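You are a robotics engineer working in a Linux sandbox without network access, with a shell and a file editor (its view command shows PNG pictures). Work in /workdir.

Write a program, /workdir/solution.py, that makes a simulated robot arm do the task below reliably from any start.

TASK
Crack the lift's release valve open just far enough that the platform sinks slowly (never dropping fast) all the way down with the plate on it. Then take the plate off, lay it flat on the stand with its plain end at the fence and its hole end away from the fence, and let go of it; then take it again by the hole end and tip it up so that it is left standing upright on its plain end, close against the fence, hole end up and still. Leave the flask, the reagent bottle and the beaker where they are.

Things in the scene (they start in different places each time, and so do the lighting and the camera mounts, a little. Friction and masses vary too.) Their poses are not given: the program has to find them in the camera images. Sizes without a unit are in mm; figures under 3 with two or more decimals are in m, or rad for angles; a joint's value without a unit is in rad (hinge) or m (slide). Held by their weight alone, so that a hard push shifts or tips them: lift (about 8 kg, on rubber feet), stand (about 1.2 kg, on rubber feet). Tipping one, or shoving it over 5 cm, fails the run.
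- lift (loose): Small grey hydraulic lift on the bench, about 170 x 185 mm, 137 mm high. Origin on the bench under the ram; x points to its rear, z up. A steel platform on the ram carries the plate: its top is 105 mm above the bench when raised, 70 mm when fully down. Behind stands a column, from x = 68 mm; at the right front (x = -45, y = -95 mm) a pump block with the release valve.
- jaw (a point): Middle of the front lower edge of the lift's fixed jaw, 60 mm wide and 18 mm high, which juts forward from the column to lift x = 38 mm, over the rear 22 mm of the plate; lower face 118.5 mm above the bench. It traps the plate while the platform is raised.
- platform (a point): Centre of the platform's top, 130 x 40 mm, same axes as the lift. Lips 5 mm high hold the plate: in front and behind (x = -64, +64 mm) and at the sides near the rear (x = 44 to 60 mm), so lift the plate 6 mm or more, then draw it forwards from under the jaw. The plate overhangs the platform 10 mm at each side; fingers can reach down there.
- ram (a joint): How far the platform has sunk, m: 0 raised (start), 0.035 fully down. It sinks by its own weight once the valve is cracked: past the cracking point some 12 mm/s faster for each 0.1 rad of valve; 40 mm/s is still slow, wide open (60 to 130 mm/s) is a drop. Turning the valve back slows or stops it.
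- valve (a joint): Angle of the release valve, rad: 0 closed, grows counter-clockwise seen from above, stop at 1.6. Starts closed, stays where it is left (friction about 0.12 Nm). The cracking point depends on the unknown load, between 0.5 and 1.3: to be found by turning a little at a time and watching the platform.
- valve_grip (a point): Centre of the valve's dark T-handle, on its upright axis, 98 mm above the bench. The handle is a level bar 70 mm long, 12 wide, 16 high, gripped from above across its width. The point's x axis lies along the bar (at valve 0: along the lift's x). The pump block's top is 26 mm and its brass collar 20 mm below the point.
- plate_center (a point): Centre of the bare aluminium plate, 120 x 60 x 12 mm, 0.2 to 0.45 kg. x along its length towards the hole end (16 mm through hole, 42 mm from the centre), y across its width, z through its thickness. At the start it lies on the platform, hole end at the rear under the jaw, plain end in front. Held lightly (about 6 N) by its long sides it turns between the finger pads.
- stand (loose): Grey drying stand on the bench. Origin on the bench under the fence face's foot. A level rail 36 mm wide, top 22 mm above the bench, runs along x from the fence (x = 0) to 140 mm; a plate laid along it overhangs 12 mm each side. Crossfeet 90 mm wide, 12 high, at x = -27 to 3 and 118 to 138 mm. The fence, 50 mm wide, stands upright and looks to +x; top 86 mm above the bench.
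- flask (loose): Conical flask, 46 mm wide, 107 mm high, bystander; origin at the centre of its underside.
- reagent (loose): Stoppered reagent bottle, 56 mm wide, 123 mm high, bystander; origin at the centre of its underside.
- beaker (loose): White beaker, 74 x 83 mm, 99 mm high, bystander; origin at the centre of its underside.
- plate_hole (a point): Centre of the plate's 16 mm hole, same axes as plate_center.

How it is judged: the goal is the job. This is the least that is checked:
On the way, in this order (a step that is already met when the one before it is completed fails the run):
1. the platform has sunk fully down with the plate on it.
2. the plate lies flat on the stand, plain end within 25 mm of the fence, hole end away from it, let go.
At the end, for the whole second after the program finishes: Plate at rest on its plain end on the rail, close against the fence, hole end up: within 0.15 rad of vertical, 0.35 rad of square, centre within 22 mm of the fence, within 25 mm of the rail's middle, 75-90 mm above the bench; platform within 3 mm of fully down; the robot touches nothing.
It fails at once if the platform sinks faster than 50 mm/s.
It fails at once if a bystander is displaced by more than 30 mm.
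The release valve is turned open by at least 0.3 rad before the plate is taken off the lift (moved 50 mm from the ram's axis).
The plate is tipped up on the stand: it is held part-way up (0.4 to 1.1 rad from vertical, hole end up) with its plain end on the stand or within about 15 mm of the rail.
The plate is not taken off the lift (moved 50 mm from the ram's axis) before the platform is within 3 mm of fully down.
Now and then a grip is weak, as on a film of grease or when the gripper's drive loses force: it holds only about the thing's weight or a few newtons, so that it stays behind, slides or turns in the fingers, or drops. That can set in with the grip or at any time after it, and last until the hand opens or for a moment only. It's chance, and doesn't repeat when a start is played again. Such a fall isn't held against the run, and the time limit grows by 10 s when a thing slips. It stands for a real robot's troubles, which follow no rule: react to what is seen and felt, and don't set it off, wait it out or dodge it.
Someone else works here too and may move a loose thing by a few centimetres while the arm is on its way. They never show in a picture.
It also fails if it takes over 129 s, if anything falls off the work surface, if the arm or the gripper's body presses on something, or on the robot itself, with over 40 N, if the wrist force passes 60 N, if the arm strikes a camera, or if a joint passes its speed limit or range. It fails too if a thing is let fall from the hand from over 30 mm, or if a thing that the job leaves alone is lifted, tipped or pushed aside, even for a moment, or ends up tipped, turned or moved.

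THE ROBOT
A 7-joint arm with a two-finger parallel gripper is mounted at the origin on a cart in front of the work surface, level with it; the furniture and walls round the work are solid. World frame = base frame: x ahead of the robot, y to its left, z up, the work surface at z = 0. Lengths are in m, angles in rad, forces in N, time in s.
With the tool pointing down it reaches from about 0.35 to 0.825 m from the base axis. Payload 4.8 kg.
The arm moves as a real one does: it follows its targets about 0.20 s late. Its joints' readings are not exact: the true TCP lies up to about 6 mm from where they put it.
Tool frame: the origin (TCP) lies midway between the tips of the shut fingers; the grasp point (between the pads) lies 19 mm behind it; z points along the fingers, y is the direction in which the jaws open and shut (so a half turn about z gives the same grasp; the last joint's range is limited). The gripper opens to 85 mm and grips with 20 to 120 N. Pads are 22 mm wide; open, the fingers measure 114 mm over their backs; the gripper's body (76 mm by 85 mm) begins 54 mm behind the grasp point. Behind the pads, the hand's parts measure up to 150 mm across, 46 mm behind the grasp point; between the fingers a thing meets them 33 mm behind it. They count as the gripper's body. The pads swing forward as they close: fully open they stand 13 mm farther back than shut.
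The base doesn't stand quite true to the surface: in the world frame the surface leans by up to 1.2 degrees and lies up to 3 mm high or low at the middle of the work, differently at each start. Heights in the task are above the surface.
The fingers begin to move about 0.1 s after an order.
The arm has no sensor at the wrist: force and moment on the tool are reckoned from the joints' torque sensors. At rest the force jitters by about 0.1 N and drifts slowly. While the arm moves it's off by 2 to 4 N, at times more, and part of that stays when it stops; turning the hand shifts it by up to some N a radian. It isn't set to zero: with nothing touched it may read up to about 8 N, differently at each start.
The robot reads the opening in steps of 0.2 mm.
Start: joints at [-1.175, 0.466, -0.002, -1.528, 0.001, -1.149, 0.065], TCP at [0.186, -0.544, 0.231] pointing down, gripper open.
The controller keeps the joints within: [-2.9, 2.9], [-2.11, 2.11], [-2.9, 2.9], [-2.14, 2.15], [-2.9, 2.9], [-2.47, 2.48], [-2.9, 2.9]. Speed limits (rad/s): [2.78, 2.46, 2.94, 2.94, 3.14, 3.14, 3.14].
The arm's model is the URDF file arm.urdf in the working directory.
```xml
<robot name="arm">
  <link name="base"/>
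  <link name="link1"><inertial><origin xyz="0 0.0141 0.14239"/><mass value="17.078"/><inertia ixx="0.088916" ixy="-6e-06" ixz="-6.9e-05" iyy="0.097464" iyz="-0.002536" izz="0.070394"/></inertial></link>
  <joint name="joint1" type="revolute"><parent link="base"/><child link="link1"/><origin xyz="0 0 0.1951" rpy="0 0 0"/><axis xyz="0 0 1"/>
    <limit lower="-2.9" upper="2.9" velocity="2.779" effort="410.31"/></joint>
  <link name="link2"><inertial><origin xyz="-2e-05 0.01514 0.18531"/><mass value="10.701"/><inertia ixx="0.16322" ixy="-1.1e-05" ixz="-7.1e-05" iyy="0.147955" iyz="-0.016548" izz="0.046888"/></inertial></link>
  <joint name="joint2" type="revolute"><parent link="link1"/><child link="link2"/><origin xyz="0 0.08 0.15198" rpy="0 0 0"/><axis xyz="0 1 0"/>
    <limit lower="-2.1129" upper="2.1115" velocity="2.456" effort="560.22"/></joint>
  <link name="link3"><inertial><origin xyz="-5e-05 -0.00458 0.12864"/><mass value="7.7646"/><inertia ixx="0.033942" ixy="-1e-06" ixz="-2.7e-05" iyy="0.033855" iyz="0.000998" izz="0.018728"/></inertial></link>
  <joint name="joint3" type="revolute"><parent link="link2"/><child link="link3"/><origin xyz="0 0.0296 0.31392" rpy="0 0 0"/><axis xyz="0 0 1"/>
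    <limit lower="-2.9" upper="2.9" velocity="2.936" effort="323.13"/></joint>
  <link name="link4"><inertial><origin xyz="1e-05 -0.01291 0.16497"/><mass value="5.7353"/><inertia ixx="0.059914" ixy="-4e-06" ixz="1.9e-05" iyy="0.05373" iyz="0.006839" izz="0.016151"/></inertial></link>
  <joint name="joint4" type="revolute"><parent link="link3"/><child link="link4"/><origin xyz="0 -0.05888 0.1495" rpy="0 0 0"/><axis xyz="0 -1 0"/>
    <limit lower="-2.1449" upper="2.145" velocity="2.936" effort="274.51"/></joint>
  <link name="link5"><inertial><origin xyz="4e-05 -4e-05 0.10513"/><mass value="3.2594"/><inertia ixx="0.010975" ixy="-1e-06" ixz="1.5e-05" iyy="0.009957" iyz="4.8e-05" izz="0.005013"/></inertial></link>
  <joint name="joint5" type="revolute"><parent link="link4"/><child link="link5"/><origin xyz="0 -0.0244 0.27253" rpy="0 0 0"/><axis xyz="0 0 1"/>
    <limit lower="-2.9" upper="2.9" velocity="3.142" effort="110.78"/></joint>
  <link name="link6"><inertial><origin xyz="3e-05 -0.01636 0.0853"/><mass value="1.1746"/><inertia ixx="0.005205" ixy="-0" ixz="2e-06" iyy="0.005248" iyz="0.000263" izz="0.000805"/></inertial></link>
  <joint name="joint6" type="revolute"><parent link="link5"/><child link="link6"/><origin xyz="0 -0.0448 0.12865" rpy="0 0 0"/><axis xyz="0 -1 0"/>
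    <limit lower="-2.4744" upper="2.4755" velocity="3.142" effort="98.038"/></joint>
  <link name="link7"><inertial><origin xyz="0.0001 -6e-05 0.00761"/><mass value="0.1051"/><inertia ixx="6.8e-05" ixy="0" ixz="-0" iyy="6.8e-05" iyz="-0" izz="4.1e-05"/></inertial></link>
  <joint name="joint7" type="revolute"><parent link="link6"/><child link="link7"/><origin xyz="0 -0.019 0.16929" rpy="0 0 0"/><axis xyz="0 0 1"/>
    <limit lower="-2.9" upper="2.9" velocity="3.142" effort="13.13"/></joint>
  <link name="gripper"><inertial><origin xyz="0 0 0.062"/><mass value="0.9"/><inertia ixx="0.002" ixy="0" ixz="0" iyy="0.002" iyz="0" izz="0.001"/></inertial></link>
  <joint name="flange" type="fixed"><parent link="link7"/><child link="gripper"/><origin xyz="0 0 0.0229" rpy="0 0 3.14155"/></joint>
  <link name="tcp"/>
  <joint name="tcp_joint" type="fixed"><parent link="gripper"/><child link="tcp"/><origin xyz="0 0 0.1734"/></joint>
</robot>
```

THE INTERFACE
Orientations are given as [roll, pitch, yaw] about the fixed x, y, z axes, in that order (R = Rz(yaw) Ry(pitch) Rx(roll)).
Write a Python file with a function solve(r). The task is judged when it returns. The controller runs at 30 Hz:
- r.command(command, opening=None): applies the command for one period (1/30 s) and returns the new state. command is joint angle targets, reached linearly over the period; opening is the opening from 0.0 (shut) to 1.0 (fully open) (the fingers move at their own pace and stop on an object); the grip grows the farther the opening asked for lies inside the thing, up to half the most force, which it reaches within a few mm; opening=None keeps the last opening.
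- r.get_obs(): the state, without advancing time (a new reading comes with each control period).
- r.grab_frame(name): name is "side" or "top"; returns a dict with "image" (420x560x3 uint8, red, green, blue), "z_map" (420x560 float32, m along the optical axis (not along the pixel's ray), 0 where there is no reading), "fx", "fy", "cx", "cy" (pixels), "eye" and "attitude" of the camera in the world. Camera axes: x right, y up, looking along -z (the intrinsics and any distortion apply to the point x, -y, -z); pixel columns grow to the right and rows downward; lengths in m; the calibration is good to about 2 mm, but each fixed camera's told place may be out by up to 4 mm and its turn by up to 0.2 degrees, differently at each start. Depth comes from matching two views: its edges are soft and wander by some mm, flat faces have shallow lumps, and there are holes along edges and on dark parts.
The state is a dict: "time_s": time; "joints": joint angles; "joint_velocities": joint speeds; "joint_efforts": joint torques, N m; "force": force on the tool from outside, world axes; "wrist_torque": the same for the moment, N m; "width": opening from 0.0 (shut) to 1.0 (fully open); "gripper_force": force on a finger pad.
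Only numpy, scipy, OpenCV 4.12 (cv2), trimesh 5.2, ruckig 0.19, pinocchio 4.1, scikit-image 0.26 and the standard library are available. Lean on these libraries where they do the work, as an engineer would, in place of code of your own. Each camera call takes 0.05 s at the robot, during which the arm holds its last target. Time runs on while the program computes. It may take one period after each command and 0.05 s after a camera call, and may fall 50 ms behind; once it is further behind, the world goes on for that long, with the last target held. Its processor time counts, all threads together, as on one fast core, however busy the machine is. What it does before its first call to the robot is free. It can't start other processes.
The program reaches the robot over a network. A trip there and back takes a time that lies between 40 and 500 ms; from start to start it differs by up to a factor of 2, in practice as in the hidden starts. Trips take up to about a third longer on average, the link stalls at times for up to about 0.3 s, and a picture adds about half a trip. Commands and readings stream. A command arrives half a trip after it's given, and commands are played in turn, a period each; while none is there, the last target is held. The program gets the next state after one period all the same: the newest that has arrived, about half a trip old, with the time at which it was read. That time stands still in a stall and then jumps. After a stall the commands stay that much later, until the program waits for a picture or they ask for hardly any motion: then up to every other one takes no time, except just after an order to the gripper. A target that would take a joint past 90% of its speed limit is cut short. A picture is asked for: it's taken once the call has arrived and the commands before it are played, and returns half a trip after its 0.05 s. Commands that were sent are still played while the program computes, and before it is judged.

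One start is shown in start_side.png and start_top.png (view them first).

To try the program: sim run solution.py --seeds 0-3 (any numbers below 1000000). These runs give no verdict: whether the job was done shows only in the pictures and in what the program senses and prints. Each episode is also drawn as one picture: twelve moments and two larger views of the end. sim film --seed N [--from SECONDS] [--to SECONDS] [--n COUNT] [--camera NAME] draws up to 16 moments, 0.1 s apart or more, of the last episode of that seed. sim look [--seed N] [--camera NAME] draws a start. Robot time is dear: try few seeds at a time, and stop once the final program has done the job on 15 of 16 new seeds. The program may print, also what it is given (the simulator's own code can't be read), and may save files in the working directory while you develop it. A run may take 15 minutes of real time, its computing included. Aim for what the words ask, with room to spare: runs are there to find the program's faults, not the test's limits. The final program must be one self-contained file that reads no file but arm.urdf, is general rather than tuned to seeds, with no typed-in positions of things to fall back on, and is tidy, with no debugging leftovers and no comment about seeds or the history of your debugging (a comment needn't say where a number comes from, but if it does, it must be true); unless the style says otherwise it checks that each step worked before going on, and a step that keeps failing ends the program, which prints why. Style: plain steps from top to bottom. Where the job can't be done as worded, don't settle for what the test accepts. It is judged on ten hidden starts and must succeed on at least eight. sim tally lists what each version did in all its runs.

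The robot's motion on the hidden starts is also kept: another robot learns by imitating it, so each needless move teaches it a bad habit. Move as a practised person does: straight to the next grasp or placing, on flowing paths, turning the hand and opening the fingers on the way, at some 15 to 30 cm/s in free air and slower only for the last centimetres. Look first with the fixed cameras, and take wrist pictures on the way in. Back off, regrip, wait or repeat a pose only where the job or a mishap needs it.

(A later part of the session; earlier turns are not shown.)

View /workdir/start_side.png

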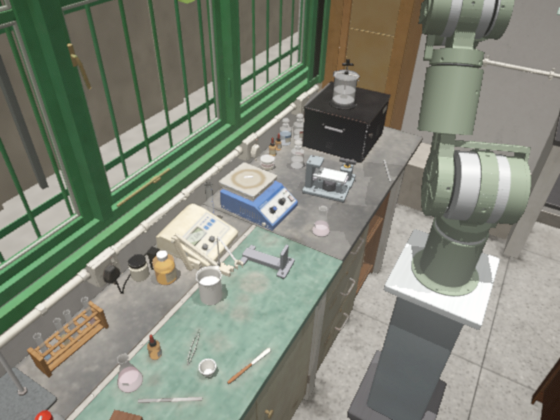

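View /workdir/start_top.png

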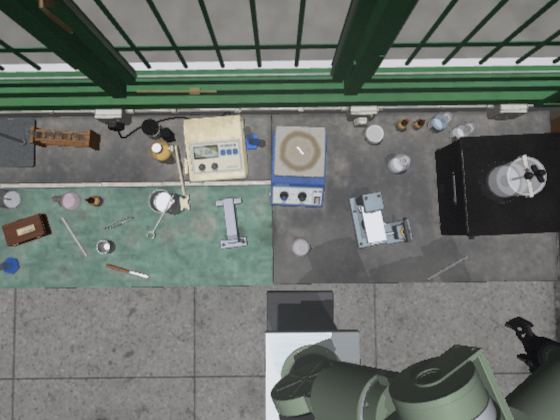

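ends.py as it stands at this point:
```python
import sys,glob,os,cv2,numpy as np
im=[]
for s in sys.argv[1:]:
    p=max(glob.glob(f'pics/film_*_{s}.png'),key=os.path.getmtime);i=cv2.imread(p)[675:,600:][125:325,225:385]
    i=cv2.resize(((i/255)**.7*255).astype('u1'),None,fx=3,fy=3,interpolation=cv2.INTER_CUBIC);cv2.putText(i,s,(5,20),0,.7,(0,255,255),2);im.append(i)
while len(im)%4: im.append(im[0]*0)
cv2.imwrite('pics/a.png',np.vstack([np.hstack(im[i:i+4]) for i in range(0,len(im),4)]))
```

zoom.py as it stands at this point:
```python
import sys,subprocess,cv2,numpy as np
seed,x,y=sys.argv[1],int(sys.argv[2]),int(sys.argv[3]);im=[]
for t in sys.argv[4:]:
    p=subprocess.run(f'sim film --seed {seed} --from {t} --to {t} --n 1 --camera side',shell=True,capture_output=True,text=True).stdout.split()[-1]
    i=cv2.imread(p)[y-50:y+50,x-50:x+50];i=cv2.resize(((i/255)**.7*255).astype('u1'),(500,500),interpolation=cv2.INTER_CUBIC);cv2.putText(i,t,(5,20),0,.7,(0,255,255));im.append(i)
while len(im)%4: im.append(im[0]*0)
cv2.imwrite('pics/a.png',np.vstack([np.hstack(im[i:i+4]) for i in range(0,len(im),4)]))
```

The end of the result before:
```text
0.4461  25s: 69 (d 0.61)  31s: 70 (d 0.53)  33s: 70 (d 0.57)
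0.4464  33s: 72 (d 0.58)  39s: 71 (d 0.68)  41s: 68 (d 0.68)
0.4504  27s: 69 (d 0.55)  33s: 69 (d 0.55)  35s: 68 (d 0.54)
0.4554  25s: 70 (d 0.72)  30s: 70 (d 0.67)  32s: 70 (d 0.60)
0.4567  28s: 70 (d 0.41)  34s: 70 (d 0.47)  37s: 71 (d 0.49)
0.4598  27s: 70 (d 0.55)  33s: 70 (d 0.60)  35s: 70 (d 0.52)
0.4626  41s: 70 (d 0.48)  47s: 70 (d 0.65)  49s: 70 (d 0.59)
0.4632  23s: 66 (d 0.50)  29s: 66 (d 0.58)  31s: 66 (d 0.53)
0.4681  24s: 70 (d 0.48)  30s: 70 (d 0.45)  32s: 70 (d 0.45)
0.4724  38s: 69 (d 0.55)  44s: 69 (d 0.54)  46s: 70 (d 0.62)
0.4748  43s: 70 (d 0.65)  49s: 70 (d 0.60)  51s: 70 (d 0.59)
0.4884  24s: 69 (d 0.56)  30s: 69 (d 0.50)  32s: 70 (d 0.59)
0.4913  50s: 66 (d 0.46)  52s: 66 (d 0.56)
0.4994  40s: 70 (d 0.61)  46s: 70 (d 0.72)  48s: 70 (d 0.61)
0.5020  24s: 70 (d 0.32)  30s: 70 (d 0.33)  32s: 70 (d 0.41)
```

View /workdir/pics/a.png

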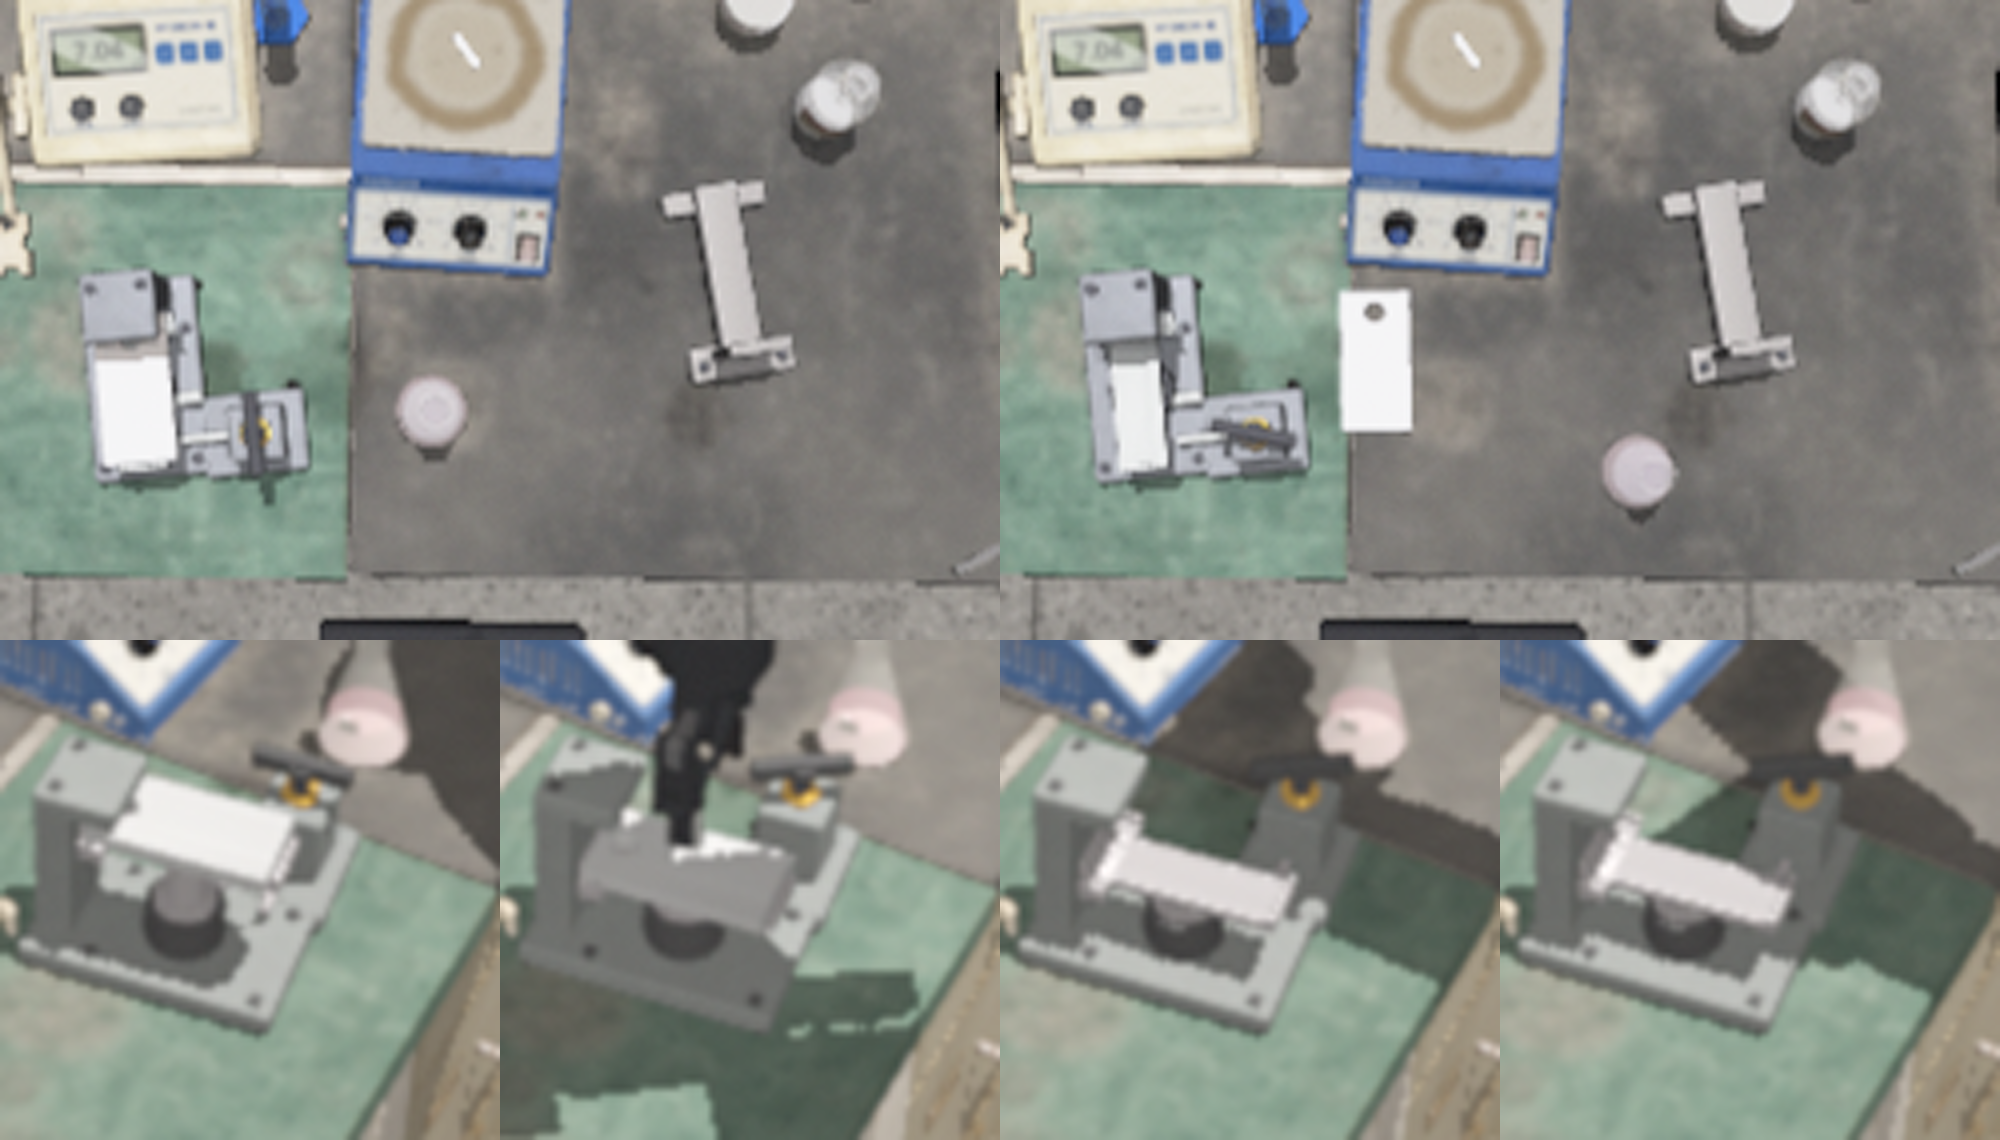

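```bash
cd /workdir; sim run solution.py --seeds 108-115 | grep -v drawn; python ends.py 108 109 110 111 112 113 114 115; sim tally | tail -2
```

View /workdir/pics/a.png

```text
seed 108: ran (33.22 s, 0.89 s of it while the program computed)
  peaks (forces smoothed over 0.04 s; joint_speed as a share of its limit): {'wrist_N': 33.46, 'joint_speed': 0.48}; upsets: ['stand was moved 27 mm at 19.2 s']
  printed:
    The platform has already sunk with the valve shut, so there is no cracking point to find.
    The stand has been moved.
    Done: the plate stands on its plain end at the fence.
seed 109: ran (35.39 s, 0.72 s of it while the program computed)
  peaks (forces smoothed over 0.04 s; joint_speed as a share of its limit): {'wrist_N': 28.0, 'joint_speed': 0.42}
  printed:
    The platform came down with the valve at 0.2 rad.
    Done: the plate stands on its plain end at the fence.
seed 110: ran (34.88 s, 0.93 s of it while the program computed)
  peaks (forces smoothed over 0.04 s; joint_speed as a share of its limit): {'wrist_N': 27.96, 'joint_speed': 0.42}
  printed:
    The platform has already sunk with the valve shut, so there is no cracking point to find.
    Done: the plate stands on its plain end at the fence.
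seed 111: ran (46.8 s, 1.97 s of it while the program computed)
  peaks (forces smoothed over 0.04 s; joint_speed as a share of its limit): {'wrist_N': 34.93, 'joint_speed': 0.48}
  printed:
    The platform has already sunk with the valve shut, so there is no cracking point to find.
    The plate is not where it should be; looking for it.
    Done: the plate stands on its plain end at the fence.
seed 112: ran (51.07 s, 1.29 s of it while the program computed)
  peaks (forces smoothed over 0.04 s; joint_speed as a share of its limit): {'wrist_N': 24.85, 'joint_speed': 0.48}
  printed:
    The platform has already sunk with the valve shut, so there is no cracking point to find.
    The plate is not where it should be; looking for it.
    Giving up: the arm cannot reach [0.518 0.274 0.15 ].
seed 113: ran (32.35 s, 0.62 s of it while the program computed)
  peaks (forces smoothed over 0.04 s; joint_speed as a share of its limit): {'wrist_N': 24.4, 'joint_speed': 0.48}
  printed:
    The platform has already sunk with the valve shut, so there is no cracking point to find.
    Done: the plate stands on its plain end at the fence.
seed 114: ran (35.61 s, 0.79 s of it while the program computed)
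  peaks (forces smoothed over 0.04 s; joint_speed as a share of its limit): {'wrist_N': 27.48, 'joint_speed': 0.43}
  printed:
    The platform has already sunk with the valve shut, so there is no cracking point to find.
    Done: the plate stands on its plain end at the fence.
seed 115: ran (52.28 s, 1.23 s of it while the program computed)
  peaks (forces smoothed over 0.04 s; joint_speed as a share of its limit): {'wrist_N': 26.27, 'joint_speed': 0.44}
  printed:
    The platform came down with the valve at 0.3 rad.
    The plate is not where it should be; looking for it.
    Done: the plate stands on its plain end at the fence.
8 run
version 6, fault.py: 7 runs, on seeds 7,9-10,13-16; peak wrist force 45 N, highest fall 90 mm, largest shift of a thing to be left alone 185 mm
version 7, solution.py as it stands: 16 runs, on seeds 100-115; peak wrist force 41 N, highest fall 12 mm, largest shift of a thing to be left alone 0 mm
```

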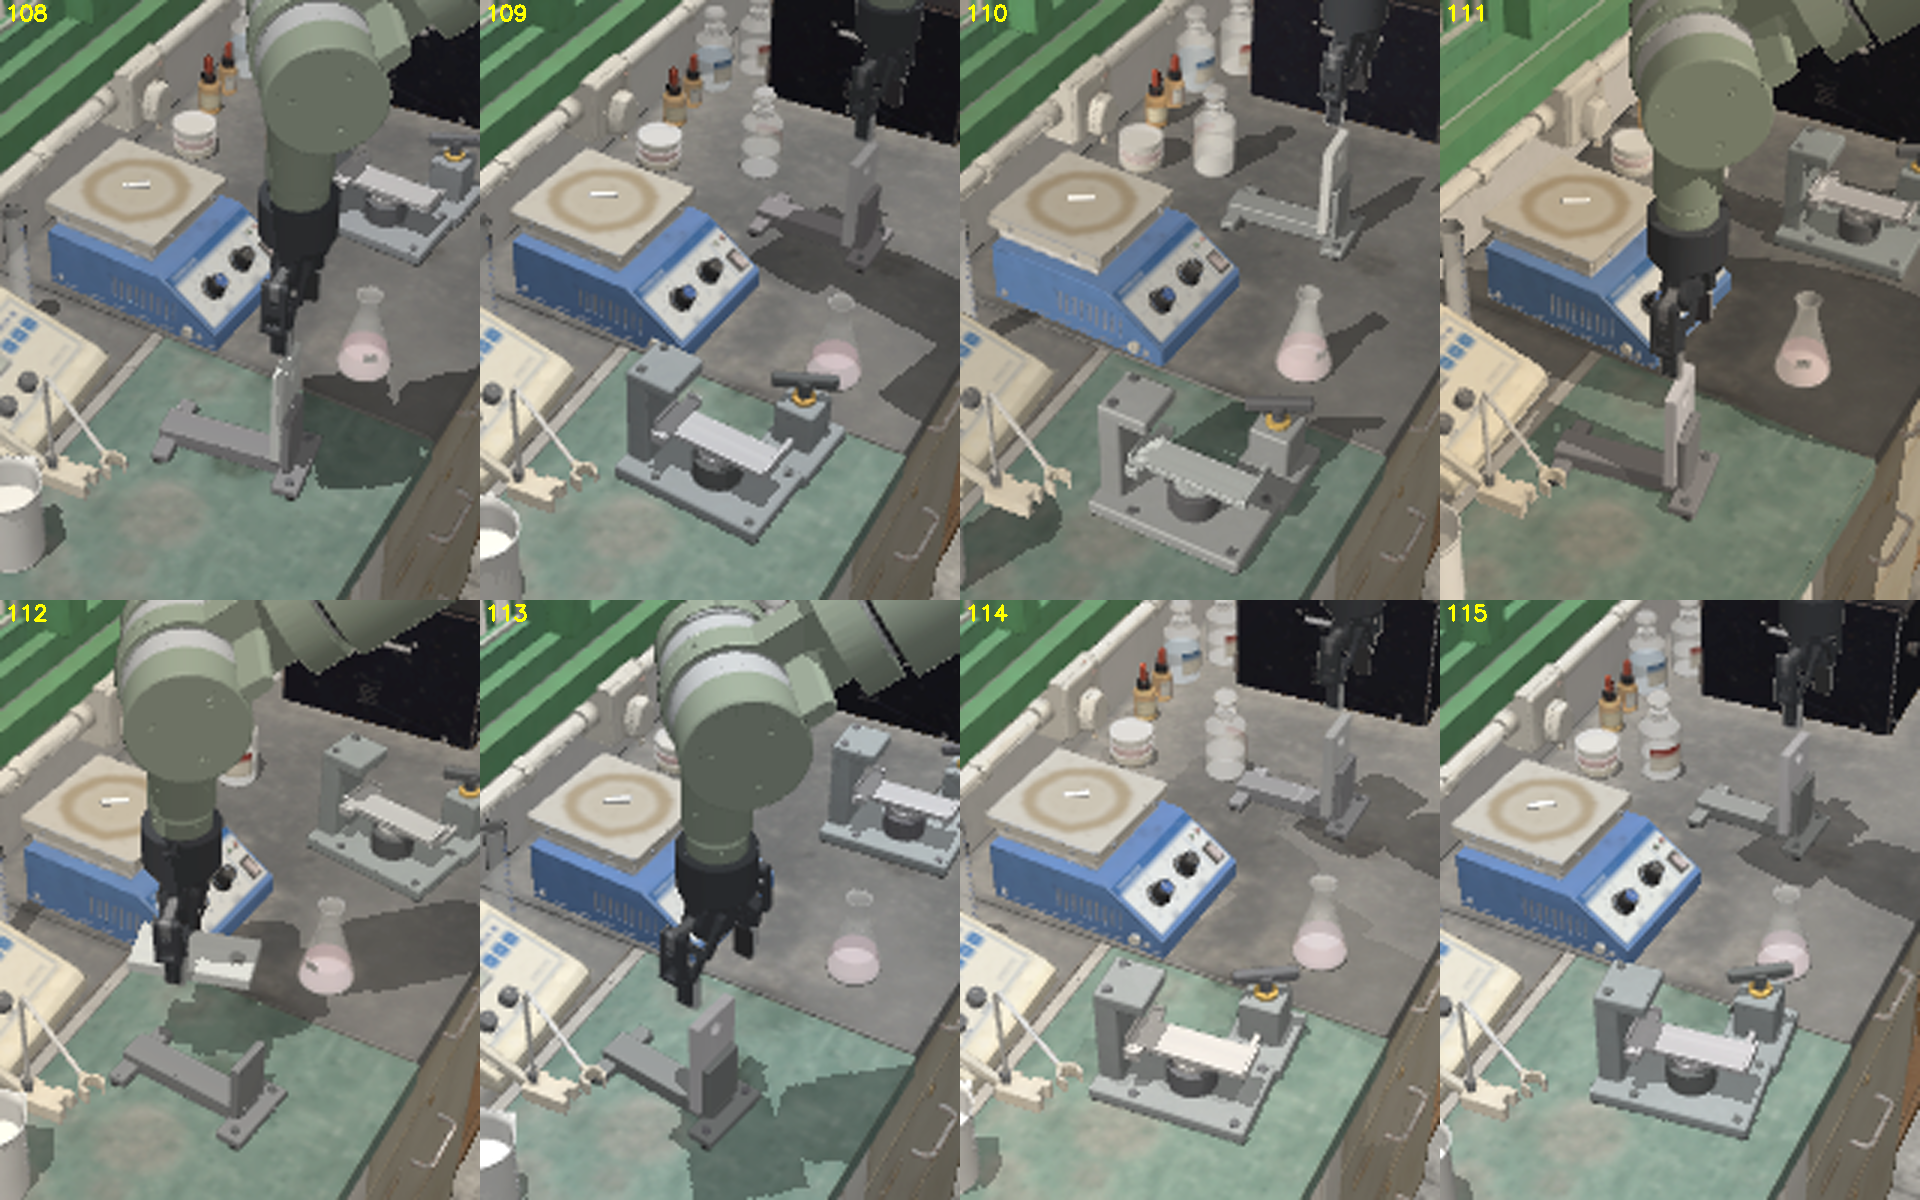

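```bash
cd /workdir; python zoom.py 112 275 265 22.5 24 25 26 26.5 27 27.5 28 29 31 36 44; cp pics/a.png pics/z112.png; python zoom.py 111 285 265 21 22.5 23.5 24.5 25 25.5 26 26.5 27 28 29 33; cp pics/a.png pics/z111.png; python zoom.py 115 335 185 27 29 30.5 31.5 32 32.5 33 33.5 34 35 36 39
```

View /workdir/pics/z112.png

View /workdir/pics/z111.png

View /workdir/pics/a.png

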